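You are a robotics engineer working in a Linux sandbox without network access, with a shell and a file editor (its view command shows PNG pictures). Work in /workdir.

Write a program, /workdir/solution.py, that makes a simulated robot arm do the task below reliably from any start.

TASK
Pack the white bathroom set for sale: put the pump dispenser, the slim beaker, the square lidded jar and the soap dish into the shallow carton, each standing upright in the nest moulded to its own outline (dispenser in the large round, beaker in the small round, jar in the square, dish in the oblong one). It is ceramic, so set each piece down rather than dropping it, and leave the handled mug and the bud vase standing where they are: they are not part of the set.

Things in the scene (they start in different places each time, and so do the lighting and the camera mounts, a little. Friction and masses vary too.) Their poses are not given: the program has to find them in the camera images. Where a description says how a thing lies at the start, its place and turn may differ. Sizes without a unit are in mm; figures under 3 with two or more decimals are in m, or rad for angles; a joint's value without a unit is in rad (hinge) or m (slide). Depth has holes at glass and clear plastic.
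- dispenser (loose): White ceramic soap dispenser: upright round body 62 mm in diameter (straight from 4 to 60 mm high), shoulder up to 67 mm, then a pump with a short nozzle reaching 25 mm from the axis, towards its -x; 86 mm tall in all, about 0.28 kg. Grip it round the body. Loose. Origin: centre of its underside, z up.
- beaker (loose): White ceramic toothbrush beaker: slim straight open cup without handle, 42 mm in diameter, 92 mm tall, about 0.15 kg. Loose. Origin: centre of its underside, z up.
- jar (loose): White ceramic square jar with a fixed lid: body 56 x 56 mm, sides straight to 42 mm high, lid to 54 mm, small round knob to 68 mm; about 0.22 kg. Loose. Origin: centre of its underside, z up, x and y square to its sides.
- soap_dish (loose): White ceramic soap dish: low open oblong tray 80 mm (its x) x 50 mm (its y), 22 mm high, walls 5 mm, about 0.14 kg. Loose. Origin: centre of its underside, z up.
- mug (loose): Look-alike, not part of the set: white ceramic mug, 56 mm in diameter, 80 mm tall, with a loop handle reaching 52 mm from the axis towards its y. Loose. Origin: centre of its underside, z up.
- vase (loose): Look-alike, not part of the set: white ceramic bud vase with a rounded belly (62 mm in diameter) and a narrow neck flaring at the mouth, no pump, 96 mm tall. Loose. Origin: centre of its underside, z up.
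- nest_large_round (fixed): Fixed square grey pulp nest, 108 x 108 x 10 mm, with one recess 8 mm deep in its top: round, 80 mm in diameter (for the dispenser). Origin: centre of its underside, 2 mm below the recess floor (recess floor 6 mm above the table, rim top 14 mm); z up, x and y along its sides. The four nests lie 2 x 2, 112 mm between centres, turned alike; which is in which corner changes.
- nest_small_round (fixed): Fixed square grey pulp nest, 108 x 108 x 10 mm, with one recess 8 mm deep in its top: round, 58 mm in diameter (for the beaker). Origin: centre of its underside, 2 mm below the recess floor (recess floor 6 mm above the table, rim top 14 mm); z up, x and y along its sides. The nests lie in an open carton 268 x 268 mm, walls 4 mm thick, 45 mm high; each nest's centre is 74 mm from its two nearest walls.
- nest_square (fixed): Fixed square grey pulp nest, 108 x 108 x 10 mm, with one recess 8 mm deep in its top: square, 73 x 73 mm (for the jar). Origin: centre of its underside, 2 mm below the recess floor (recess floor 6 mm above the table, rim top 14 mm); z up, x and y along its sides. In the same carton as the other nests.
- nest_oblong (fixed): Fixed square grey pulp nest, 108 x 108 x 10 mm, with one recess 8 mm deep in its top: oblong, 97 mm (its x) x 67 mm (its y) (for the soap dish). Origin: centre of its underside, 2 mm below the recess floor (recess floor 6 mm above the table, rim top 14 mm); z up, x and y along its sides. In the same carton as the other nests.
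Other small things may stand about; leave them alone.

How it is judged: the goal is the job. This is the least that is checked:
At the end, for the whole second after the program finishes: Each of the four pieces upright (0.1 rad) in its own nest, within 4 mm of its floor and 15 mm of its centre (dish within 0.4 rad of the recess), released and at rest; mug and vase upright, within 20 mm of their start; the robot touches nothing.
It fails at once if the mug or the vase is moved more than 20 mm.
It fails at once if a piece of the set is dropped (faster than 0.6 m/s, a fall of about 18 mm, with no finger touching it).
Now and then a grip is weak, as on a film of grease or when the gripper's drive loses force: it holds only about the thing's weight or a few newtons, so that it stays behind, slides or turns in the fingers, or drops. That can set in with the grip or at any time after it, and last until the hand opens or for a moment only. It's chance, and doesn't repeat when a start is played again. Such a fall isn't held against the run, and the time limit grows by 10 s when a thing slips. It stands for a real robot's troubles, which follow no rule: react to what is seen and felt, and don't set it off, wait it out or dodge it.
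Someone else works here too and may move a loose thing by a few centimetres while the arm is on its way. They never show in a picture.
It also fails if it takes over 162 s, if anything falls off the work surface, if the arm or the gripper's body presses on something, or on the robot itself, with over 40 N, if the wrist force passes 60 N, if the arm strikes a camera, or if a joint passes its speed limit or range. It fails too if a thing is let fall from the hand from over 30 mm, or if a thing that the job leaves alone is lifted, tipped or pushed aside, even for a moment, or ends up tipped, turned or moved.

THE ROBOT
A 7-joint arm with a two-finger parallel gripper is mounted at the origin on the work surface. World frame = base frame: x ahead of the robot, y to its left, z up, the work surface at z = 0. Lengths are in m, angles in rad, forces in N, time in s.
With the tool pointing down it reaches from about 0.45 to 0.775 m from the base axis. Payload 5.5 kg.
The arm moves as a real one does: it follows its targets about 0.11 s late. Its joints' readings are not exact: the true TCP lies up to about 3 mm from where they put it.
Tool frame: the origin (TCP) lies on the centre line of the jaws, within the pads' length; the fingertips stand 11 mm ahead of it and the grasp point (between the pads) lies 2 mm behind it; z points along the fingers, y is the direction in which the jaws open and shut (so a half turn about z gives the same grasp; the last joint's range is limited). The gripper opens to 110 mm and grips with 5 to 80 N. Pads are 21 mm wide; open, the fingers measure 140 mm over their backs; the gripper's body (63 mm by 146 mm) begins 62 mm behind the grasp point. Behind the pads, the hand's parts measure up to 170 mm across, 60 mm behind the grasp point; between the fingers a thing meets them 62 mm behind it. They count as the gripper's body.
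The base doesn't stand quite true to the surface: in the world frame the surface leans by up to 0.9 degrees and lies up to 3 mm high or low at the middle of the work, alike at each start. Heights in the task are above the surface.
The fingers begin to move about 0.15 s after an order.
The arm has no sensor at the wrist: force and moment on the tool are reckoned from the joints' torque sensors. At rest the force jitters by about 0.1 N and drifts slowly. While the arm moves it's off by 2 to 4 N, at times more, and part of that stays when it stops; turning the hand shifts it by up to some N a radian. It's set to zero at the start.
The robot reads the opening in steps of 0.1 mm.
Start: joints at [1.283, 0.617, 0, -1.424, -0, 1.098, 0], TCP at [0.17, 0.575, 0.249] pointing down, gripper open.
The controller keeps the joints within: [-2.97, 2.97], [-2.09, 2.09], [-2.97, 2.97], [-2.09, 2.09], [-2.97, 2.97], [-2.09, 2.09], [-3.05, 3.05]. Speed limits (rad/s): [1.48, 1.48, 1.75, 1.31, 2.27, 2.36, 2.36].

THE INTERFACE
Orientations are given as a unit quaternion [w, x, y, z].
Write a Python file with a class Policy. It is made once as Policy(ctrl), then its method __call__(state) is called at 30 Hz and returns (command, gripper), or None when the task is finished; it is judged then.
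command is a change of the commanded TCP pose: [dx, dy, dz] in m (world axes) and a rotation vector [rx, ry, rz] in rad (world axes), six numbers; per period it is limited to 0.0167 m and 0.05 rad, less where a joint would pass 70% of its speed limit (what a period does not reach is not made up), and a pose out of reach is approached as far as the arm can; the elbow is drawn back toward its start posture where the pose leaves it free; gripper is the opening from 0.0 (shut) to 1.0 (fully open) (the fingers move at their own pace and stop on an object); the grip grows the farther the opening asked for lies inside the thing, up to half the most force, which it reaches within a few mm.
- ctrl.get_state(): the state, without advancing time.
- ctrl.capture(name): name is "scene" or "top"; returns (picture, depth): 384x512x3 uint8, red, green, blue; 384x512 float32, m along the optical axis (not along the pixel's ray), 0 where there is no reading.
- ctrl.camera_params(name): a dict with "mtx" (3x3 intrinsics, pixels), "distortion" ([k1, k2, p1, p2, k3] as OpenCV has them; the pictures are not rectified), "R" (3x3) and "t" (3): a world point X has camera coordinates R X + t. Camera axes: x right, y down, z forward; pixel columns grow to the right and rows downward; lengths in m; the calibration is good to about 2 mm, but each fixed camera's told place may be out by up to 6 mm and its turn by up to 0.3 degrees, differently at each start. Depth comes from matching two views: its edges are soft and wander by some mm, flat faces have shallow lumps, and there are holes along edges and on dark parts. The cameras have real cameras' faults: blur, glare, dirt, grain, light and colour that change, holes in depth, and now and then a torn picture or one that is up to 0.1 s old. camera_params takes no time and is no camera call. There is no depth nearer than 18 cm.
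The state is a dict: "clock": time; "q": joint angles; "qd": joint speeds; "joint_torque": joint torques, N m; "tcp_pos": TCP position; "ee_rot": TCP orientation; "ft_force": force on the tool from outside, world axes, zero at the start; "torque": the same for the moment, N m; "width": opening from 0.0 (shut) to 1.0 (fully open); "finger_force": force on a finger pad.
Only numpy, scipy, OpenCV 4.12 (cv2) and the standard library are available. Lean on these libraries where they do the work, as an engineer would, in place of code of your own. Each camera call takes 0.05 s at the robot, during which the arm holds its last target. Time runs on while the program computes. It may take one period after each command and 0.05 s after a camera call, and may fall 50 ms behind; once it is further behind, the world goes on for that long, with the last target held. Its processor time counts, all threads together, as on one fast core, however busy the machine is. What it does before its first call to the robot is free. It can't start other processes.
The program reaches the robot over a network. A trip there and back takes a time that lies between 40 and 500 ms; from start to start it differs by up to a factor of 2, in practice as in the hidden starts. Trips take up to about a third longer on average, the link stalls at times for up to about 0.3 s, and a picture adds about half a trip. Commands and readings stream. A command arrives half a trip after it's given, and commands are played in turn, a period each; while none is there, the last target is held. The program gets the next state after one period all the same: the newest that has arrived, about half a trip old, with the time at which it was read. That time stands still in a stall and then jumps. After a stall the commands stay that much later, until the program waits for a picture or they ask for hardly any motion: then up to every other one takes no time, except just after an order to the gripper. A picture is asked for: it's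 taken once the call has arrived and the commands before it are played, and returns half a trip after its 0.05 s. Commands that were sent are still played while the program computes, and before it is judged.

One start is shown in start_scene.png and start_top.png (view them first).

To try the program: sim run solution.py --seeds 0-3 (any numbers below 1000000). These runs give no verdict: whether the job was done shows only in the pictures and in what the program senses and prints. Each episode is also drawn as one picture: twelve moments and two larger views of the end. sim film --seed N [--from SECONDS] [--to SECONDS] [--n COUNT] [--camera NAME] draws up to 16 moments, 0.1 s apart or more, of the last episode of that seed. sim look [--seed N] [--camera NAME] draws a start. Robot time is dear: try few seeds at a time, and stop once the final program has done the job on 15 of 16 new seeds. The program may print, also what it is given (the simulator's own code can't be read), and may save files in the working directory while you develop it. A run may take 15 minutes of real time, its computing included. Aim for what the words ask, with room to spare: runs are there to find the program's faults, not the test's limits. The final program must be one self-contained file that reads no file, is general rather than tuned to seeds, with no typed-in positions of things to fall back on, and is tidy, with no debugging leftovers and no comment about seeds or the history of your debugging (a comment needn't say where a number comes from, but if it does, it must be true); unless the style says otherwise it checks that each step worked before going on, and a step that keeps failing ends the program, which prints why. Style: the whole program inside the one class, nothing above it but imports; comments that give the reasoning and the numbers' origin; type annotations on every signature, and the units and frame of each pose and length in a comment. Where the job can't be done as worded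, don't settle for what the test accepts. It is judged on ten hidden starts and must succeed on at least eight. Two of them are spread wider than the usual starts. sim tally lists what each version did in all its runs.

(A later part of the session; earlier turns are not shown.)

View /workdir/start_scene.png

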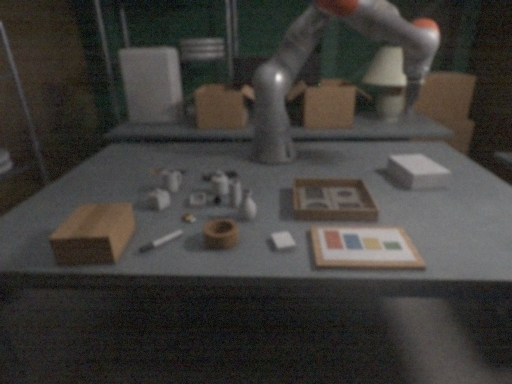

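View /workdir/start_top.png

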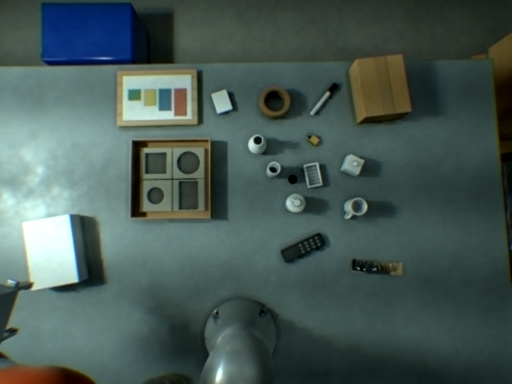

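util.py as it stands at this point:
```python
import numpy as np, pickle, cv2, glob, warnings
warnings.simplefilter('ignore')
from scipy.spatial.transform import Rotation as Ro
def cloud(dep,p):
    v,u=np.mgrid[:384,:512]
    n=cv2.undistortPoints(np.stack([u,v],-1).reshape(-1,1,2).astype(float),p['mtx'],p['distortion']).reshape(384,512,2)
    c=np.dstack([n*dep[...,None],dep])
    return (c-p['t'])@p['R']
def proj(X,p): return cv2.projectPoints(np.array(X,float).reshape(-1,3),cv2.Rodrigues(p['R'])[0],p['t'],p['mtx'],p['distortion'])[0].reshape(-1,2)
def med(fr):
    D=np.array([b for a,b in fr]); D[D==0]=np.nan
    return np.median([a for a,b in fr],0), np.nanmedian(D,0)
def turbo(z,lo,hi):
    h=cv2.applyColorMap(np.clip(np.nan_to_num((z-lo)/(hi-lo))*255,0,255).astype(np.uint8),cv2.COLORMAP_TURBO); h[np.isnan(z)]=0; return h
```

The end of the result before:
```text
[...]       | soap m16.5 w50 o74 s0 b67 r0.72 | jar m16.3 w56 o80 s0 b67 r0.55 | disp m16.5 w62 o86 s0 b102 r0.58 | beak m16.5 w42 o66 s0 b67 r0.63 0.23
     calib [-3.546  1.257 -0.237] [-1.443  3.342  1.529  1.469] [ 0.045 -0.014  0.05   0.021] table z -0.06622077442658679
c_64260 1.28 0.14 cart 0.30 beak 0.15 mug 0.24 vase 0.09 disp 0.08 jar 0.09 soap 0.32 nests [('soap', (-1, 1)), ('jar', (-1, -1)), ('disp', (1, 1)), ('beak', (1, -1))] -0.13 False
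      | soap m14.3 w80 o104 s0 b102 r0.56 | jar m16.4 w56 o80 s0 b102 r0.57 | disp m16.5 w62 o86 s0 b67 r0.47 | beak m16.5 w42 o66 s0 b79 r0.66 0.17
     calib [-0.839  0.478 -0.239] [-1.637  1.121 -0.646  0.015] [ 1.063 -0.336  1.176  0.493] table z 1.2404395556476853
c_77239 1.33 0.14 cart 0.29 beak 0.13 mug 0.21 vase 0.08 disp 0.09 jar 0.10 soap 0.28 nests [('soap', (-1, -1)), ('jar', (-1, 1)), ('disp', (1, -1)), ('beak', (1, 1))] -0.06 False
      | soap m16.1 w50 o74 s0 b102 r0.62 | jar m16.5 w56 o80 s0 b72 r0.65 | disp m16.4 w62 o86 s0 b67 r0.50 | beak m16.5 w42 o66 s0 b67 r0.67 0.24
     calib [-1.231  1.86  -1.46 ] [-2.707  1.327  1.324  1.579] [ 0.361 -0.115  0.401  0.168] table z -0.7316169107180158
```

```bash
cd /workdir; mkdir -p logs; cat > devtail.py <<'E'


import pickle as _pk
_Base = Policy
class _Rec:
    def __init__(s, c): s.c=c; s.f=None
    def put(s,*a):
        _pk.dump(a,s.f); s.f.flush()
    def camera_params(s,n):
        p=s.c.camera_params(n)
        if s.f is None:
            s.id=int(abs(p['t'][0])*1e7); s.f=open('/workdir/logs/%d.pkl'%s.id,'wb'); print('log',s.id)
        s.put('par',n,p); return p
    def get_state(s): return s.c.get_state()
    def capture(s,n):
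        r=s.c.capture(n); s.put('cap',n,r); return r
class Policy(_Base):
    def __init__(s,ctrl):
        s.rec=_Rec(ctrl); s.prev={}; s.buf=[]; _Base.__init__(s,s.rec)
    def say(s,*a): print('%6.1f'%s.state['clock'],*a); s.rec.put('say',s.state['clock'],' '.join(map(str,a)))
    def __call__(s,st):
        r=_Base.__call__(s,st); s.rec.put('st',st,s.target.copy(),s.opening); return r
    def _calibrate(s):
        e=s.eye['top'].copy(); yield from _Base._calibrate(s); s.say('calib',((e-s.eye['top'])*1e3).round(1))
    def _survey(s,d):
        _Base._survey(s,d); o=''
        for n in s.SHAPES:
            if n=='carton': continue
            if n not in s.things: o+=' MISSING '+n; continue
            f=s.things[n]
            if n in s.nests and s._over_carton(f.pose[:2]):
                if n not in s.prev or np.linalg.norm(f.pose[:2]-s.prev[n][:2])>.003: o+=' [%s off %s yaw %.2f play %.1f base %.1f mis %.2f]'%(n,((f.pose-s.nests[n])[:2]*1e3).round(1),s._wrap(f.pose[2]-s.nests[n][2],s.SHAPES[n].period or 1e-6),s._play(n)*1e3,f.base*1e3,f.misfit)
            elif n in s.prev and np.linalg.norm(f.pose[:2]-s.prev[n][:2])>.003: o+=' MOVED %s %s mis %.2f'%(n,((f.pose-s.prev[n])[:2]*1e3).round(1),f.misfit)
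            s.prev[n]=f.pose
        s.say('look',o); s.rec.put('survey',{n:tuple(f[:3]) for n,f in s.things.items()},s.nests,s.eye,s.plane)
    def _scene_changed(s):
        r=_Base._scene_changed(s)
        if r: s.say('CHANGED at z %.3f'%s.target[2])
        return r
    def _close(s,w):
        r=yield from _Base._close(s,w); s.say(' grip w %.1f cmd %.1f F %.1f r %.3f'%(s.state['width']*110,s.opening*1e3,s.state['finger_force'],np.hypot(*s.target[:2])),r); return r
    def _set_down(s,name,xy,h,*a):
        z=s._world(xy,s.NEST_FLOOR+h)[2]; t=s.state['clock']; f=s.state['ft_force'][2]
        r=yield from _Base._set_down(s,name,xy,h,*a); s.say(' set %s dz %.1f dF %.1f Ff %.1f took %.1f'%(name,(s.target[2]-z)*1e3,s.state['ft_force'][2]-f,s.state['finger_force'],s.state['clock']-t),r); return r
E
cat > mk.sh <<'E'
cat solution.py devtail.py > dev.py; sim run dev.py --seeds $1
E
sh mk.sh 0-3
```

```text
seed 0: stopped at 93.56 s: the program stopped with an error, or used up its computing time (93.56 s, 0.93 s of it while the program computed)
  peaks (forces smoothed over 0.04 s; joint_speed as a share of its limit): {'wrist_N': 57.53, 'joint_speed': 0.7}
  printed:
    Traceback (most recent call last):
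      File "/workdir/dev.py", line 832, in __call__
        r=_Base.__call__(s,st); s.rec.put('st',st,s.target.copy(),s.opening); return r
      File "/workdir/dev.py", line 132, in __call__
        return next(self.script), self.opening / self.STROKE
               ~~~~^^^^^^^^^^^^^
      File "/workdir/dev.py", line 174, in _job
        depth = self._photograph()
      File "/workdir/dev.py", line 341, in _photograph
        return self._depth("top", 4)
               ~~~~~~~~~~~^^^^^^^^^^
      File "/workdir/dev.py", line 331, in _depth
        stack = np.array([self.ctrl.capture(camera)[1] for _ in range(count)])
                          ~~~~~~~~~~~~~~~~~^^^^^^^^
      File "/workdir/dev.py", line 826, in capture
        r=s.c.capture(n); s.put('cap',n,r); return r
                          ~~~~~^^^^^^^^^^^
      File "/workdir/dev.py", line 818, in put
        _pk.dump(a,s.f); s.f.flush()
        ~~~~~~~~^^^^^^^
    OSError: [Errno 27] File too large
    log 632697
      19.2 calib [1.5 1.4 0.6]
      19.2 look 
      26.1  grip w 79.4 cmd 78.5 F 39.7 r 0.593 True
      34.9  set soap_dish dz -2.1 dF 35.0 Ff 39.8 took 5.2 True
      37.8 look  [soap_dish off [0.9 0.9] yaw -0.00 play 7.2 base 5.9 mis 0.30]
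      45.0  grip w 41.7 cmd 40.5 F 40.0 r 0.541 True
      52.3  set beaker dz -1.6 dF 40.3 Ff 40.0 took 3.5 True
      54.6 look  [beaker off [ 0.  -0.4] yaw 0.00 play 7.6 base 1.0 mis 0.17]
      62.1  grip w 55.6 cmd 54.5 F 39.9 r 0.665 True
      69.5  set jar dz -2.0 dF 46.1 Ff 39.9 took 3.7 True
      72.4 look  [jar off [0.1 1.1] yaw -0.00 play 7.4 base 5.2 mis 0.11]
      80.6  grip w 61.1 cmd 60.5 F 20.5 r 0.613 True
      89.3  set dispenser dz -2.4 dF 32.8 Ff 21.7 took 4.1 True
seed 1: stopped at 45.26 s: the force at the wrist passed 60 N (45.26 s, 1.26 s of it while the program computed)
  peaks (forces smoothed over 0.04 s; joint_speed as a share of its limit): {'wrist_N': 61.02, 'joint_speed': 0.7}
  printed:
    log 741610
      18.1 calib [-3.9  7.9 -4.2]
      18.1 look 
      24.4  grip w 56.3 cmd 54.5 F 39.2 r 0.684 True
      30.0  set jar dz -2.6 dF 39.5 Ff 39.3 took 3.7 True
      32.5 look  [jar off [ 0.4 -0. ] yaw 0.02 play 7.7 base 5.9 mis 0.09]
      38.8  grip w 61.3 cmd 60.5 F 36.0 r 0.500 True
      45.2  set dispenser dz -3.2 dF 57.1 Ff 36.1 took 3.8 True
seed 2: stopped at 36.47 s: the force at the wrist passed 60 N (36.47 s, 0.71 s of it while the program computed)
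  peaks (forces smoothed over 0.04 s; joint_speed as a share of its limit): {'wrist_N': 60.59, 'joint_speed': 0.7}; upsets: ['dispenser was moved 19 mm at 21.2 s']
  printed:
    log 326434
      18.9 calib [1.9 3.4 0.2]
      18.9 look 
      21.8 CHANGED at z 0.137
    dispenser: something was moved; looking again
      23.9 look  MOVED dispenser [16.1 -8.3] mis 0.07
      30.3  grip w 61.3 cmd 60.5 F 34.0 r 0.466 True
      36.4  set dispenser dz -2.8 dF 51.5 Ff 34.1 took 3.8 True
seed 3: stopped at 58.86 s: the force at the wrist passed 60 N (58.86 s, 0.83 s of it while the program computed)
  peaks (forces smoothed over 0.04 s; joint_speed as a share of its limit): {'wrist_N': 60.06, 'joint_speed': 0.7}; upsets: ['dispenser was moved 25 mm at 21.8 s']
  printed:
    log 709903
      19.3 calib [-0.9 -1.5  2.6]
      19.3 look 
      30.6 CHANGED at z 0.139
    jar: something was moved; looking again
      32.7 look  MOVED dispenser [-12.3  19.8] mis 0.08
      38.9  grip w 55.6 cmd 54.5 F 39.9 r 0.492 True
      44.3  set jar dz 0.2 dF 39.5 Ff 39.9 took 3.1 True
      47.2 look  [jar off [ 3.1 -2.4] yaw -0.03 play 4.8 base 4.8 mis 0.12]
      53.3  grip w 41.7 cmd 40.5 F 40.0 r 0.641 True
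      58.7  set beaker dz -1.0 dF 58.4 Ff 40.0 took 3.3 True
seed 0 drawn, picture: /workdir/pics/film_26_0.png
seed 1 drawn, picture: /workdir/pics/film_26_1.png
seed 2 drawn, picture: /workdir/pics/film_26_2.png
seed 3 drawn, picture: /workdir/pics/film_26_3.png
4 run
```

```bash
cd /workdir; cat >> util.py <<'E'
def load(i):
    out=[]
    with open('logs/%s.pkl'%i,'rb') as f:
        while True:
            try: out.append(pickle.load(f))
            except Exception: return out
E
cat > tr.py <<'E'
from util import *
import sys
np.set_printoptions(precision=2,suppress=True,linewidth=200)
L=load(sys.argv[1]); a,b,k=float(sys.argv[2]),float(sys.argv[3]),int(sys.argv[4]); i=0
for r in L:
    if r[0]=='st' and a<r[1]['clock']<b:
        s=r[1]; i+=1
        if i%k==0: print('%.2f'%s['clock'],(r[2]*1e3).round(1),(s['tcp_pos']*1e3).round(1),s['q'] if len(sys.argv)>5 else '','F',s['ft_force'],'o %.2f w %.2f ff %.1f'%(r[3]*1e3,s['width']*110,s['finger_force']))
    if r[0]=='say' and a<r[1]<b: print(r)
E
python3 tr.py 709903 0 31 12 q; python3 tr.py 709903 51.5 53.5 2;  python3 tr.py 709903 57 59 1; python3 tr.py 632697 87.5 90 2
```

```text
1.62 [266.  541.2 237.5] [196.5 567.9 245.4] [ 1.27  0.6  -0.03 -1.46 -0.01  1.05  0.05] F [-3.8   0.22 -1.17] o 66.00 w 72.38 ff 0.0
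2.02 [382.3 471.7 222.8] [315.5 515.9 231.3] [ 1.26  0.57 -0.22 -1.58 -0.08  0.83  0.36] F [ 0.18 -1.14 -2.02] o 66.00 w 66.01 ff 0.0
2.42 [480.2 378.2 208.3] [424.8 436.  216.5] [ 1.3   0.62 -0.46 -1.67 -0.18  0.67  0.74] F [ 0.32 -2.7  -1.34] o 66.00 w 66.01 ff 0.0
2.83 [555.1 265.4 193.9] [515.4 331.6 201.7] [ 1.33  0.77 -0.71 -1.69 -0.24  0.61  1.14] F [-0.16 -2.84  0.55] o 66.00 w 66.01 ff 0.0
3.23 [603.5 138.9 179.5] [578.2 214.9 187.8] [ 1.27  0.97 -0.88 -1.65 -0.23  0.65  1.47] F [-0.84 -3.9  -0.19] o 66.00 w 66.01 ff 0.0
3.62 [620.  50. 170.] [614.7  87.  173.9] [ 1.11  1.17 -0.96 -1.54 -0.2   0.79  1.76] F [-1.64 -4.8  -1.92] o 66.00 w 66.01 ff 0.0
4.59 [624.4  52.5 170. ] [620.  50. 170.] [ 1.04  1.2  -0.94 -1.5  -0.25  0.86  1.87] F [-2.36 -1.59 -0.26] o 66.00 w 66.01 ff 0.0
5.00 [654.2  69.9 170. ] [637.2  58.8 170.3] [ 1.09  1.16 -0.95 -1.65 -0.4   0.55  1.88] F [-3.46 -2.77 -1.33] o 66.00 w 66.01 ff 0.0
5.39 [685.   89.6 170. ] [665.6  75.9 169.8] [ 1.17  1.24 -1.13 -1.86 -0.55 -0.08  1.86] F [-1.55 -3.38 -0.25] o 66.00 w 66.01 ff 0.0
5.79 [700. 100. 170.] [690.5  92.6 169.2] [ 1.1   1.38 -1.27 -1.93 -0.49 -0.7   1.65] F [ 1.09 -3.89  0.39] o 66.00 w 66.01 ff 0.0
6.19 [700. 100. 170.] [695.   96.  169.8] [ 1.03  1.28 -1.19 -1.92 -0.46 -0.75  1.45] F [-0.07 -2.49 -0.33] o 66.00 w 66.01 ff 0.0
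6.59 [700. 100. 170.] [695.   96.  169.7] [ 0.98  1.2  -1.1  -1.92 -0.42 -0.71  1.31] F [-0.03 -2.46 -0.17] o 66.00 w 66.01 ff 0.0
6.99 [700. 100. 170.] [695.   96.1 169.8] [ 0.94  1.12 -1.02 -1.92 -0.38 -0.67  1.18] F [-0.09 -2.66  0.01] o 66.00 w 66.01 ff 0.0
7.32 [700. 100. 170.] [695.   96.1 169.7] [ 0.9   1.07 -0.96 -1.92 -0.34 -0.65  1.09] F [-0.27 -2.43 -0.19] o 66.00 w 66.01 ff 0.0
7.79 [700. 100. 170.] [695.   96.1 169.8] [ 0.84  1.01 -0.87 -1.92 -0.29 -0.62  0.95] F [-0.19 -2.6  -0.07] o 66.00 w 66.01 ff 0.0
8.20 [700. 100. 170.] [695.   96.1 169.7] [ 0.81  0.98 -0.82 -1.92 -0.26 -0.61  0.89] F [-0.1  -2.55 -0.43] o 66.00 w 66.01 ff 0.0
8.59 [700. 100. 170.] [695.   96.1 169.8] [ 0.77  0.94 -0.76 -1.92 -0.22 -0.6   0.8 ] F [-0.1  -2.5  -0.54] o 66.00 w 66.01 ff 0.0
8.99 [700. 100. 170.] [695.   96.1 169.8] [ 0.74  0.92 -0.71 -1.92 -0.19 -0.59  0.73] F [-0.09 -2.25 -0.55] o 66.00 w 66.01 ff 0.0
9.39 [700. 100. 170.] [695.   96.1 169.8] [ 0.71  0.9  -0.67 -1.92 -0.16 -0.59  0.67] F [-0.33 -2.33 -0.62] o 66.00 w 66.01 ff 0.0
9.79 [700. 100. 170.] [695.   96.1 169.8] [ 0.68  0.88 -0.63 -1.92 -0.14 -0.58  0.62] F [-0.3  -2.25 -0.41] o 66.00 w 66.01 ff 0.0
10.19 [700. 100. 170.] [695.   96.1 169.8] [ 0.66  0.87 -0.61 -1.92 -0.12 -0.58  0.59] F [-0.19 -2.21 -0.33] o 66.00 w 66.01 ff 0.0
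10.59 [700. 100. 170.] [695.   96.1 169.7] [ 0.65  0.87 -0.59 -1.92 -0.11 -0.58  0.57] F [-0.32 -2.16 -0.33] o 66.00 w 66.01 ff 0.0
10.99 [700. 100. 170.] [695.   96.1 169.8] [ 0.62  0.85 -0.55 -1.92 -0.09 -0.58  0.52] F [-0.22 -2.2  -0.36] o 66.00 w 66.01 ff 0.0
11.39 [700. 100. 170.] [695.   96.1 169.7] [ 0.61  0.85 -0.54 -1.92 -0.08 -0.58  0.5 ] F [-0.35 -2.33 -0.25] o 66.00 w 66.01 ff 0.0
11.79 [700. 100. 170.] [695.   96.1 169.8] [ 0.59  0.84 -0.51 -1.92 -0.06 -0.57  0.47] F [-0.29 -2.26 -0.45] o 66.00 w 66.01 ff 0.0
12.19 [700. 100. 170.] [695.   96.1 169.8] [ 0.56  0.83 -0.48 -1.92 -0.04 -0.57  0.43] F [-0.23 -2.09 -0.53] o 66.00 w 66.01 ff 0.0
12.57 [700. 100. 170.] [695.   96.1 169.8] [ 0.54  0.82 -0.45 -1.92 -0.03 -0.57  0.39] F [-0.28 -2.02 -0.46] o 66.00 w 66.01 ff 0.0
12.99 [700. 100. 170.] [695.   96.1 169.8] [ 0.53  0.81 -0.43 -1.92 -0.01 -0.57  0.36] F [-0.45 -2.03 -0.62] o 66.00 w 66.01 ff 0.0
13.39 [700. 100. 170.] [695.   96.1 169.8] [ 0.51  0.81 -0.41 -1.92 -0.   -0.57  0.34] F [-0.48 -2.01 -0.85] o 66.00 w 66.01 ff 0.0
13.79 [700. 100. 170.] [695.   96.1 169.8] [ 0.49  0.81 -0.39 -1.92  0.01 -0.57  0.32] F [-0.59 -2.01 -0.44] o 66.00 w 66.01 ff 0.0
14.19 [700. 100. 170.] [695.   96.1 169.8] [ 0.48  0.8  -0.38 -1.92  0.02 -0.57  0.3 ] F [-0.62 -1.78 -0.45] o 66.00 w 66.01 ff 0.0
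14.58 [700. 100. 170.] [695.   96.1 169.8] [ 0.48  0.8  -0.37 -1.92  0.02 -0.57  0.29] F [-0.59 -1.81 -0.51] o 66.00 w 66.01 ff 0.0
14.93 [700. 100. 170.] [695.   96.2 169.8] [ 0.47  0.8  -0.36 -1.92  0.03 -0.57  0.28] F [-0.7  -1.82 -0.5 ] o 66.00 w 66.01 ff 0.0
15.39 [700. 100. 170.] [695.   96.1 169.8] [ 0.47  0.8  -0.36 -1.92  0.03 -0.57  0.28] F [-0.78 -1.86 -0.48] o 66.00 w 66.01 ff 0.0
15.79 [700. 100. 170.] [695.   96.1 169.8] [ 0.46  0.8  -0.35 -1.92  0.03 -0.57  0.26] F [-0.49 -1.74 -0.59] o 66.00 w 66.01 ff 0.0
16.19 [700. 100. 170.] [695.   96.1 169.8] [ 0.44  0.79 -0.33 -1.92  0.05 -0.57  0.24] F [-0.54 -1.96 -0.49] o 66.00 w 66.01 ff 0.0
16.59 [700. 100. 170.] [695.   96.1 169.8] [ 0.43  0.79 -0.31 -1.92  0.05 -0.57  0.23] F [-0.6  -2.01 -0.46] o 66.00 w 66.01 ff 0.0
16.99 [700. 100. 170.] [695.   96.1 169.8] [ 0.42  0.79 -0.3  -1.92  0.06 -0.57  0.21] F [-0.68 -1.99 -0.47] o 66.00 w 66.01 ff 0.0
17.39 [700. 100. 170.] [695.   96.2 169.8] [ 0.42  0.78 -0.29 -1.92  0.07 -0.57  0.2 ] F [-0.72 -1.76 -0.35] o 66.00 w 66.01 ff 0.0
17.78 [700. 100. 170.] [695.   96.1 169.8] [ 0.41  0.78 -0.28 -1.92  0.07 -0.57  0.19] F [-0.59 -1.86 -0.32] o 66.00 w 66.01 ff 0.0
18.18 [700. 100. 170.] [695.   96.1 169.8] [ 0.4   0.78 -0.27 -1.92  0.08 -0.57  0.18] F [-0.46 -1.82 -0.35] o 66.00 w 66.01 ff 0.0
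18.60 [696.1  97.  169.8] [695.   96.1 169.8] [ 0.4   0.78 -0.27 -1.92  0.08 -0.58  0.18] F [-0.24 -1.98 -0.31] o 66.00 w 66.01 ff 0.0
18.99 [700. 100. 170.] [696.   97.2 169.8] [ 0.37  0.78 -0.25 -1.92  0.04 -0.58  0.18] F [-0.63 -2.06 -0.64] o 66.00 w 66.01 ff 0.0
('say', 19.3, 'calib [-0.9 -1.5  2.6]')
('say', 19.3, 'look ')
20.77 [695.2  91.8 169.2] [700. 100. 170.] [ 0.29  0.77 -0.18 -1.91 -0.08 -0.59  0.19] F [-1.29 -3.04  0.38] o 80.00 w 66.01 ff 0.0
21.16 [641.5  15.3 160.6] [678.5  66.1 165.9] [ 0.18  0.71 -0.13 -1.93 -0.24 -0.42  0.21] F [ 0.07 -2.22 -0.07] o 80.00 w 79.87 ff 0.0
21.56 [569.3 -57.9 150.7] [625.4  -1.9 157.2] [-0.21  0.61  0.2  -1.93 -0.59 -0.02  0.25] F [ 0.22 -2.63 -0.3 ] o 80.00 w 80.01 ff 0.0
21.97 [ 489.5 -113.2  140.7] [557.  -61.6 147.9] [-0.57  0.62  0.53 -1.9  -0.54  0.41 -0.01] F [ 0.45 -1.46 -0.34] o 80.00 w 80.01 ff 0.0
22.36 [ 476.9 -120.   139.2] [499.2 -96.8 141.1] [-0.64  0.63  0.55 -1.88 -0.44  0.66 -0.19] F [ 0.37 -2.06 -0.14] o 80.00 w 80.01 ff 0.0
22.77 [ 476.9 -120.   139.2] [497.7 -97.4 141. ] [-0.6   0.61  0.49 -1.87 -0.39  0.66 -0.24] F [ 0.83 -1.4  -0.42] o 80.00 w 80.01 ff 0.0
23.17 [ 476.9 -120.   139.2] [497.7 -97.4 141. ] [-0.57  0.6   0.45 -1.87 -0.35  0.65 -0.27] F [ 0.91 -1.32 -0.34] o 80.00 w 80.01 ff 0.0
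23.57 [ 476.9 -120.   139.2] [497.7 -97.4 141. ] [-0.54  0.6   0.41 -1.87 -0.31  0.64 -0.3 ] F [ 0.98 -1.31 -0.27] o 80.00 w 80.01 ff 0.0
23.97 [ 476.9 -120.   139.2] [497.7 -97.4 141. ] [-0.51  0.59  0.37 -1.87 -0.27  0.64 -0.33] F [ 0.96 -1.29 -0.24] o 80.00 w 80.01 ff 0.0
24.37 [ 476.9 -120.   139.2] [497.7 -97.4 141. ] [-0.49  0.58  0.34 -1.87 -0.24  0.63 -0.36] F [ 0.81 -1.23 -0.22] o 80.00 w 80.01 ff 0.0
24.77 [ 476.9 -120.   139.2] [497.7 -97.4 141. ] [-0.47  0.58  0.32 -1.87 -0.22  0.63 -0.38] F [ 0.86 -1.25 -0.25] o 80.00 w 80.01 ff 0.0
25.17 [ 476.9 -120.   139.2] [497.7 -97.4 141. ] [-0.45  0.58  0.29 -1.87 -0.19  0.63 -0.39] F [ 0.82 -1.21 -0.29] o 80.00 w 80.01 ff 0.0
25.57 [ 476.9 -120.   139.2] [497.7 -97.4 141. ] [-0.43  0.57  0.27 -1.87 -0.17  0.63 -0.41] F [ 0.79 -1.13 -0.26] o 80.00 w 80.01 ff 0.0
25.97 [ 476.9 -120.   139.2] [497.7 -97.4 141. ] [-0.41  0.57  0.25 -1.87 -0.15  0.62 -0.43] F [ 0.89 -1.19 -0.22] o 80.00 w 80.01 ff 0.0
26.37 [ 476.9 -120.   139.2] [497.7 -97.4 141. ] [-0.4   0.57  0.23 -1.87 -0.13  0.62 -0.45] F [ 0.73 -1.17 -0.25] o 80.00 w 80.01 ff 0.0
26.77 [ 476.9 -120.   139.2] [497.7 -97.4 141. ] [-0.38  0.57  0.21 -1.87 -0.12  0.62 -0.46] F [ 0.77 -1.24 -0.21] o 80.00 w 80.01 ff 0.0
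27.18 [ 476.9 -120.   139.2] [497.7 -97.4 141. ] [-0.37  0.57  0.19 -1.87 -0.1   0.62 -0.47] F [ 0.94 -1.26 -0.31] o 80.00 w 80.01 ff 0.0
27.57 [ 476.9 -120.   139.2] [497.7 -97.4 141. ] [-0.36  0.57  0.18 -1.87 -0.09  0.62 -0.48] F [ 0.76 -1.27 -0.43] o 80.00 w 80.01 ff 0.0
27.97 [ 476.9 -120.   139.2] [497.7 -97.4 141. ] [-0.34  0.56  0.16 -1.87 -0.07  0.62 -0.5 ] F [ 0.9  -1.39 -0.23] o 80.00 w 80.01 ff 0.0
28.37 [ 476.9 -120.   139.2] [497.7 -97.4 141. ] [-0.34  0.56  0.15 -1.87 -0.06  0.62 -0.5 ] F [ 0.72 -1.29 -0.31] o 80.00 w 80.01 ff 0.0
28.76 [ 476.9 -120.   139.2] [497.7 -97.4 141. ] [-0.33  0.56  0.14 -1.87 -0.05  0.62 -0.51] F [ 0.74 -1.26 -0.26] o 80.00 w 80.01 ff 0.0
29.17 [ 476.9 -120.   139.2] [497.7 -97.4 141. ] [-0.32  0.56  0.13 -1.87 -0.04  0.62 -0.52] F [ 0.85 -1.32 -0.41] o 80.00 w 80.01 ff 0.0
29.57 [ 476.9 -120.   139.2] [497.7 -97.4 141. ] [-0.31  0.56  0.12 -1.87 -0.03  0.62 -0.53] F [ 0.89 -1.28 -0.27] o 80.00 w 80.01 ff 0.0
29.97 [496.4 -99.  140.9] [497.7 -97.4 141. ] [-0.31  0.56  0.11 -1.87 -0.03  0.62 -0.53] F [ 0.85 -1.31 -0.12] o 80.00 w 80.01 ff 0.0
30.37 [ 476.9 -120.   139.2] [ 487.  -109.4  140.1] [-0.3   0.57  0.09 -1.86 -0.04  0.67 -0.55] F [ 1.66 -1.92 -1.76] o 80.00 w 80.01 ff 0.0
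('say', 30.6, 'CHANGED at z 0.139')
51.53 [ 626.2 -136.   108.6] [ 626.2 -135.9  117.2]  F [ 0.14 -2.89 -0.26] o 66.00 w 66.01 ff 0.0
51.60 [ 626.2 -136.   102.4] [ 626.2 -136.   116.4]  F [ 0.21 -2.88 -0.17] o 66.00 w 66.01 ff 0.0
51.67 [ 626.2 -136.    94.9] [ 626.2 -136.   114.3]  F [-0.24 -3.68 -0.79] o 66.00 w 66.01 ff 0.0
51.74 [ 626.2 -136.    87.4] [ 626.3 -136.   110.2]  F [-0.35 -3.23  0.09] o 66.00 w 66.01 ff 0.0
51.80 [ 626.2 -136.    80. ] [ 626.3 -136.   105.5]  F [ 0.33 -2.92 -0.35] o 66.00 w 66.01 ff 0.0
51.88 [ 626.2 -136.    72.9] [ 626.3 -136.    97.9]  F [-0.09 -3.05 -0.77] o 66.00 w 66.01 ff 0.0
51.93 [ 626.2 -136.    67.5] [ 626.2 -136.    91.5]  F [-0.02 -3.59 -1.17] o 66.00 w 66.01 ff 0.0
52.00 [ 626.2 -136.    63.8] [ 626.2 -136.    84.1]  F [-0.27 -2.57 -1.36] o 66.00 w 66.01 ff 0.0
52.07 [ 626.2 -136.    61.7] [ 626.2 -136.    76.9]  F [ 0.58 -2.82 -1.64] o 66.00 w 66.01 ff 0.0
52.12 [ 626.2 -136.    61.3] [ 626.1 -136.    72.1]  F [ 0.12 -2.76 -1.75] o 66.00 w 66.01 ff 0.0
52.20 [ 626.2 -136.    61.3] [ 626.1 -136.    66.1]  F [ 0.27 -2.6  -2.17] o 66.00 w 66.01 ff 0.0
52.27 [ 626.2 -136.    61.3] [ 626.1 -136.    63.2]  F [ 0.24 -2.57 -2.61] o 66.00 w 66.01 ff 0.0
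52.34 [ 626.2 -136.    61.3] [ 626.1 -136.    61.7]  F [ 0.25 -2.42 -2.36] o 64.00 w 66.01 ff 0.0
52.40 [ 626.2 -136.    61.3] [ 626.1 -136.    61.4]  F [ 0.12 -2.58 -1.86] o 60.00 w 66.01 ff 0.0
52.47 [ 626.2 -136.    61.3] [ 626.1 -136.    61.3]  F [ 0.13 -2.47 -1.78] o 56.00 w 66.01 ff 0.0
52.53 [ 626.2 -136.    61.3] [ 626.2 -136.    61.3]  F [ 0.22 -2.48 -1.6 ] o 52.00 w 66.01 ff 0.0
52.60 [ 626.2 -136.    61.3] [ 626.2 -136.    61.3]  F [ 0.11 -2.42 -1.66] o 48.00 w 65.45 ff 0.0
52.67 [ 626.2 -136.    61.3] [ 626.2 -136.    61.3]  F [ 0.07 -2.48 -1.68] o 44.00 w 62.48 ff 0.0
52.73 [ 626.2 -136.    61.3] [ 626.2 -136.    61.3]  F [ 0.03 -2.47 -1.6 ] o 40.50 w 59.23 ff 0.0
52.78 [ 626.2 -136.    61.3] [ 626.2 -136.    61.3]  F [ 0.04 -2.48 -1.65] o 40.50 w 55.98 ff 0.0
52.88 [ 626.2 -136.    61.3] [ 626.2 -136.    61.3]  F [ 0.18 -2.5  -1.67] o 40.50 w 50.32 ff 0.0
52.92 [ 626.2 -136.    61.3] [ 626.2 -136.    61.3]  F [ 0.19 -2.48 -1.53] o 40.50 w 47.35 ff 0.0
52.99 [ 626.2 -136.    61.3] [ 626.2 -136.    61.3]  F [ 0.18 -2.2  -1.6 ] o 40.50 w 42.83 ff 0.3
53.07 [ 626.2 -136.    61.3] [ 626.2 -136.    61.3]  F [ 0.1  -2.36 -1.86] o 40.50 w 41.70 ff 40.0
53.11 [ 626.2 -136.    61.3] [ 626.2 -136.    61.3]  F [ 0.03 -2.33 -1.76] o 40.50 w 41.70 ff 40.0
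53.21 [ 626.2 -136.    61.3] [ 626.2 -136.    61.3]  F [ 0.21 -2.25 -1.84] o 40.50 w 41.70 ff 40.0
53.26 [ 626.2 -136.    61.3] [ 626.2 -136.    61.3]  F [ 0.09 -2.29 -1.83] o 40.50 w 41.70 ff 40.0
('say', 53.3, ' grip w 41.7 cmd 40.5 F 40.0 r 0.641 True')
53.33 [ 626.2 -136.    62.9] [ 626.2 -136.    61.3]  F [ 0.11 -2.27 -1.84] o 40.50 w 41.70 ff 40.0
53.41 [ 626.2 -136.    66.6] [ 626.2 -136.    61.3]  F [ 0.11 -2.39 -2.02] o 40.50 w 41.70 ff 40.0
53.46 [ 626.2 -136.    72.5] [ 626.1 -136.    61.3]  F [ 0.15 -2.54 -3.52] o 40.50 w 41.70 ff 40.0
57.03 [458.1  68.1  76. ] [458.1  68.1  77.4]  F [ 0.92 -4.18 -3.86] o 40.50 w 41.70 ff 40.0
57.07 [458.1  68.1  75.8] [458.1  68.1  77.2]  F [ 1.02 -4.28 -3.8 ] o 40.50 w 41.70 ff 40.0
57.10 [458.1  68.1  75.6] [458.1  68.1  77. ]  F [ 1.05 -4.38 -3.76] o 40.50 w 41.70 ff 40.0
57.13 [458.1  68.1  75.4] [458.1  68.1  76.8]  F [ 1.2  -4.05 -3.85] o 40.50 w 41.70 ff 40.0
57.17 [458.1  68.1  75.2] [458.1  68.1  76.6]  F [ 1.04 -3.9  -3.79] o 40.50 w 41.70 ff 40.0
57.20 [458.1  68.1  75. ] [458.1  68.1  76.4]  F [ 1.14 -3.83 -3.68] o 40.50 w 41.70 ff 40.0
57.23 [458.1  68.1  74.8] [458.1  68.1  76.2]  F [ 1.16 -3.84 -3.53] o 40.50 w 41.70 ff 40.0
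57.27 [458.1  68.1  74.6] [458.1  68.1  76. ]  F [ 1.14 -3.89 -3.79] o 40.50 w 41.70 ff 40.0
57.30 [458.1  68.1  74.4] [458.1  68.1  75.8]  F [ 1.36 -3.75 -3.75] o 40.50 w 41.70 ff 40.0
57.33 [458.1  68.1  74.2] [458.1  68.1  75.6]  F [ 1.26 -3.73 -3.77] o 40.50 w 41.70 ff 40.0
57.37 [458.1  68.1  74. ] [458.1  68.1  75.4]  F [ 1.16 -3.69 -3.8 ] o 40.50 w 41.70 ff 40.0
57.41 [458.1  68.1  73.8] [458.1  68.1  75.1]  F [ 1.22 -3.69 -3.75] o 40.50 w 41.70 ff 40.0
57.43 [458.1  68.1  73.6] [458.1  68.1  75. ]  F [ 1.26 -3.68 -3.54] o 40.50 w 41.70 ff 40.0
57.47 [458.1  68.1  73.4] [458.1  68.1  74.8]  F [ 1.24 -3.56 -3.56] o 40.50 w 41.70 ff 40.0
57.50 [458.1  68.1  73.2] [458.1  68.1  74.6]  F [ 1.24 -3.81 -3.48] o 40.50 w 41.70 ff 40.0
57.53 [458.1  68.1  73. ] [458.1  68.1  74.4]  F [ 1.35 -3.82 -3.67] o 40.50 w 41.70 ff 40.0
57.57 [458.1  68.1  72.8] [458.1  68.1  74.2]  F [ 1.38 -3.72 -3.45] o 40.50 w 41.70 ff 40.0
57.60 [458.1  68.1  72.6] [458.1  68.1  74. ]  F [ 1.36 -3.51 -3.39] o 40.50 w 41.70 ff 40.0
57.63 [458.1  68.1  72.4] [458.1  68.1  73.8]  F [ 1.44 -3.73 -3.38] o 40.50 w 41.70 ff 40.0
57.67 [458.1  68.1  72.2] [458.1  68.1  73.6]  F [ 1.38 -3.88 -3.46] o 40.50 w 41.70 ff 40.0
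57.71 [458.1  68.1  72. ] [458.1  68.1  73.3]  F [ 1.6  -3.94 -3.31] o 40.50 w 41.70 ff 40.0
57.74 [458.1  68.1  71.8] [458.1  68.1  73.1]  F [ 1.45 -3.81 -3.26] o 40.50 w 41.70 ff 40.0
57.77 [458.1  68.1  71.6] [458.1  68.1  73. ]  F [ 1.43 -3.87 -3.29] o 40.50 w 41.70 ff 40.0
57.80 [458.1  68.1  71.4] [458.1  68.1  72.8]  F [ 1.48 -3.82 -3.27] o 40.50 w 41.70 ff 40.0
57.84 [458.1  68.1  71.2] [458.1  68.1  72.5]  F [ 1.51 -3.84 -3.46] o 40.50 w 41.70 ff 40.0
57.86 [458.1  68.1  71. ] [458.1  68.1  72.4]  F [ 1.51 -3.86 -3.29] o 40.50 w 41.70 ff 40.0
57.90 [458.1  68.1  70.8] [458.1  68.1  72.2]  F [ 1.53 -3.85 -3.34] o 40.50 w 41.70 ff 40.0
57.92 [458.1  68.1  70.6] [458.1  68.1  72. ]  F [ 1.58 -3.91 -3.27] o 40.50 w 41.70 ff 40.0
57.96 [458.1  68.1  70.4] [458.1  68.1  71.8]  F [ 1.46 -3.92 -3.25] o 40.50 w 41.70 ff 40.0
57.99 [458.1  68.1  70.2] [458.1  68.1  71.6]  F [ 1.66 -3.87 -3.05] o 40.50 w 41.70 ff 40.0
58.03 [458.1  68.1  70. ] [458.1  68.1  71.4]  F [ 1.43 -3.75 -3.16] o 40.50 w 41.70 ff 40.0
58.07 [458.1  68.1  69.8] [458.1  68.1  71.2]  F [ 1.44 -4.05 -3.05] o 40.50 w 41.70 ff 40.0
58.10 [458.1  68.1  69.6] [458.1  68.1  71. ]  F [ 1.38 -4.21 -3.19] o 40.50 w 41.70 ff 40.0
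58.13 [458.1  68.1  69.4] [458.1  68.1  70.8]  F [ 1.32 -4.06 -2.96] o 40.50 w 41.70 ff 40.0
58.17 [458.1  68.1  69.2] [458.1  68.1  70.6]  F [ 1.18 -3.96 -3.06] o 40.50 w 41.70 ff 40.0
58.20 [458.1  68.1  69. ] [458.1  68.1  70.4]  F [ 1.27 -3.82 -3.04] o 40.50 w 41.70 ff 40.0
58.23 [458.1  68.1  68.8] [458.1  68.1  70.2]  F [ 1.24 -3.75 -2.99] o 40.50 w 41.70 ff 40.0
58.26 [458.1  68.1  68.6] [458.1  68.1  70. ]  F [ 1.29 -3.66 -3.  ] o 40.50 w 41.70 ff 40.0
58.30 [458.1  68.1  68.4] [458.1  68.1  69.8]  F [ 1.15 -3.69 -2.88] o 40.50 w 41.70 ff 40.0
58.33 [458.1  68.1  68.2] [458.1  68.1  69.6]  F [ 1.25 -3.76 -2.84] o 40.50 w 41.70 ff 40.0
58.37 [458.1  68.1  68. ] [458.1  68.1  69.4]  F [ 1.13 -3.74 -3.06] o 40.50 w 41.70 ff 40.0
58.40 [458.1  68.1  67.8] [458.1  68.1  69.2]  F [ 1.16 -3.67 -3.03] o 40.50 w 41.70 ff 40.0
58.44 [458.1  68.1  67.6] [458.1  68.1  68.9]  F [ 1.28 -3.68 -2.87] o 40.50 w 41.70 ff 40.0
58.47 [458.1  68.1  67.4] [458.1  68.1  68.8]  F [ 1.18 -3.59 -3.14] o 40.50 w 41.70 ff 40.0
58.49 [458.1  68.1  67.2] [458.1  68.1  68.6]  F [ 1.03 -3.55 -2.87] o 40.50 w 41.70 ff 40.0
58.52 [458.1  68.1  67.2] [458.   68.1  68.4]  F [-1.12 -4.3   6.95] o 40.50 w 41.70 ff 40.0
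58.55 [458.1  68.1  67.2] [458.1  68.1  68.4]  F [-2.27 -4.57 16.25] o 40.50 w 41.70 ff 40.0
58.55 [458.1  68.1  67.2] [458.1  68.1  68.4]  F [-2.27 -4.57 16.25] o 40.50 w 41.70 ff 40.0
58.55 [458.1  68.1  67.2] [458.1  68.1  68.4]  F [-2.27 -4.57 16.25] o 40.50 w 41.70 ff 40.0
58.67 [458.1  68.1  67.2] [458.3  68.1  68.2]  F [-7.92 -5.58 46.01] o 40.50 w 41.70 ff 40.0
58.70 [458.1  68.1  67.2] [458.4  68.1  68.1]  F [-9.31 -5.8  52.89] o 40.50 w 41.70 ff 40.0
('say', 58.7417, ' set beaker dz -1.0 dF 58.4 Ff 40.0 took 3.3 True')
58.74 [458.1  68.1  67.2] [458.4  68.1  68.1]  F [-10.07  -5.94  56.03] o 54.00 w 41.70 ff 40.0
58.77 [458.1  68.1  67.2] [458.4  68.1  68.1]  F [-10.3   -5.91  56.89] o 54.00 w 41.70 ff 40.0
58.80 [458.1  68.1  67.2] [458.5  68.1  68.1]  F [-10.47  -5.84  57.38] o 54.00 w 41.70 ff 40.0
87.56 [435.4 389.4  65.6] [435.3 389.4  68.4]  F [ 3.87 -1.83 -2.55] o 60.50 w 61.07 ff 21.7
87.63 [435.4 389.4  65.2] [435.3 389.4  67.9]  F [ 3.83 -1.9  -2.63] o 60.50 w 61.07 ff 21.7
87.70 [435.4 389.4  64.8] [435.3 389.4  67.5]  F [ 3.95 -1.84 -2.36] o 60.50 w 61.07 ff 21.7
87.76 [435.4 389.4  64.4] [435.3 389.4  67.2]  F [ 3.86 -1.76 -2.46] o 60.50 w 61.07 ff 21.7
87.82 [435.4 389.4  64. ] [435.3 389.4  66.8]  F [ 3.76 -1.87 -2.3 ] o 60.50 w 61.07 ff 21.7
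87.89 [435.4 389.4  63.6] [435.3 389.4  66.4]  F [ 3.85 -2.06 -2.48] o 60.50 w 61.07 ff 21.7
87.95 [435.4 389.4  63.2] [435.3 389.4  66. ]  F [ 3.7  -2.05 -2.65] o 60.50 w 61.07 ff 21.7
88.03 [435.4 389.4  62.8] [435.3 389.4  65.5]  F [ 3.77 -2.1  -2.5 ] o 60.50 w 61.07 ff 21.7
88.09 [435.4 389.4  62.4] [435.3 389.4  65.2]  F [ 4.03 -2.   -2.82] o 60.50 w 61.07 ff 21.7
88.16 [435.4 389.4  62. ] [435.3 389.4  64.8]  F [ 3.97 -1.91 -2.46] o 60.50 w 61.07 ff 21.7
88.22 [435.4 389.4  61.6] [435.3 389.4  64.4]  F [ 3.99 -1.7  -2.74] o 60.50 w 61.07 ff 21.7
88.29 [435.4 389.4  61.2] [435.3 389.4  64. ]  F [ 3.87 -1.89 -2.58] o 60.50 w 61.07 ff 21.7
88.37 [435.4 389.4  60.8] [435.3 389.4  63.5]  F [ 3.8  -1.7  -2.68] o 60.50 w 61.07 ff 21.7
88.43 [435.4 389.4  60.4] [435.3 389.4  63.1]  F [ 3.91 -1.67 -2.78] o 60.50 w 61.07 ff 21.7
88.49 [435.4 389.4  60. ] [435.3 389.4  62.8]  F [ 3.88 -1.62 -2.76] o 60.50 w 61.07 ff 21.7
88.56 [435.4 389.4  59.6] [435.3 389.4  62.4]  F [ 3.73 -1.5  -2.7 ] o 60.50 w 61.07 ff 21.7
88.62 [435.4 389.4  59.2] [435.3 389.4  62. ]  F [ 3.68 -1.67 -2.69] o 60.50 w 61.07 ff 21.7
88.70 [435.4 389.4  58.8] [435.3 389.4  61.5]  F [ 3.71 -1.49 -2.89] o 60.50 w 61.07 ff 21.7
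88.74 [435.4 389.4  58.4] [435.3 389.4  61.3]  F [ 3.84 -1.55 -2.98] o 60.50 w 61.07 ff 21.7
88.82 [435.4 389.4  58. ] [435.3 389.4  60.8]  F [ 3.66 -1.66 -3.09] o 60.50 w 61.07 ff 21.7
88.89 [435.4 389.4  57.6] [435.3 389.4  60.4]  F [ 3.55 -1.63 -2.98] o 60.50 w 61.07 ff 21.7
88.94 [435.4 389.4  57.2] [435.3 389.4  60.1]  F [ 3.3  -1.53 -2.62] o 60.50 w 61.07 ff 21.7
89.02 [435.4 389.4  56.8] [435.3 389.4  59.6]  F [ 3.44 -1.41 -2.54] o 60.50 w 61.07 ff 21.7
89.09 [435.4 389.4  56.6] [435.3 389.4  59.2]  F [ 2.52 -2.44  2.68] o 60.50 w 61.07 ff 21.7
89.17 [435.4 389.4  56.6] [435.4 389.5  59. ]  F [ 0.29 -3.71 15.23] o 60.50 w 61.07 ff 21.7
89.22 [435.4 389.4  56.6] [435.5 389.6  58.9]  F [-1.04 -4.95 24.51] o 60.50 w 61.07 ff 21.7
('say', 89.2917, ' set dispenser dz -2.4 dF 32.8 Ff 21.7 took 4.1 True')
89.29 [435.4 389.4  56.6] [435.6 389.7  58.7]  F [-2.1  -4.72 30.11] o 74.00 w 61.07 ff 21.7
89.36 [435.4 389.4  56.6] [435.6 389.8  58.5]  F [-3.54 -6.56 40.66] o 74.00 w 61.07 ff 21.7
89.42 [435.4 389.4  56.6] [435.7 389.8  58.3]  F [-3.06 -6.26 39.59] o 74.00 w 61.07 ff 21.7
89.49 [435.4 389.4  56.6] [435.7 389.9  58. ]  F [-1.97 -5.87 38.66] o 74.00 w 61.07 ff 21.6
89.54 [435.4 389.4  56.6] [435.8 389.9  57.8]  F [-2.56 -6.39 40.25] o 74.00 w 61.07 ff 21.6
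89.62 [435.4 389.4  56.6] [435.8 389.9  57.8]  F [-2.94 -6.47 42.73] o 74.00 w 61.07 ff 21.7
89.69 [435.4 389.4  56.6] [435.8 389.9  57.8]  F [-3.08 -6.54 42.87] o 74.00 w 61.07 ff 21.7
89.75 [435.4 389.4  56.6] [435.8 389.9  57.8]  F [-2.95 -6.45 42.82] o 74.00 w 61.07 ff 21.7
89.83 [435.4 389.4  56.6] [435.6 389.7  57.2]  F [ 3.6  -1.21 -0.79] o 74.00 w 67.00 ff 0.0
89.88 [435.4 389.4  56.6] [435.4 389.5  56.7]  F [ 3.52 -1.6  -0.86] o 74.00 w 71.95 ff 0.0
89.97 [435.4 389.4  59.2] [435.4 389.4  56.6]  F [ 3.49 -1.45 -0.6 ] o 74.00 w 73.65 ff 0.0
```

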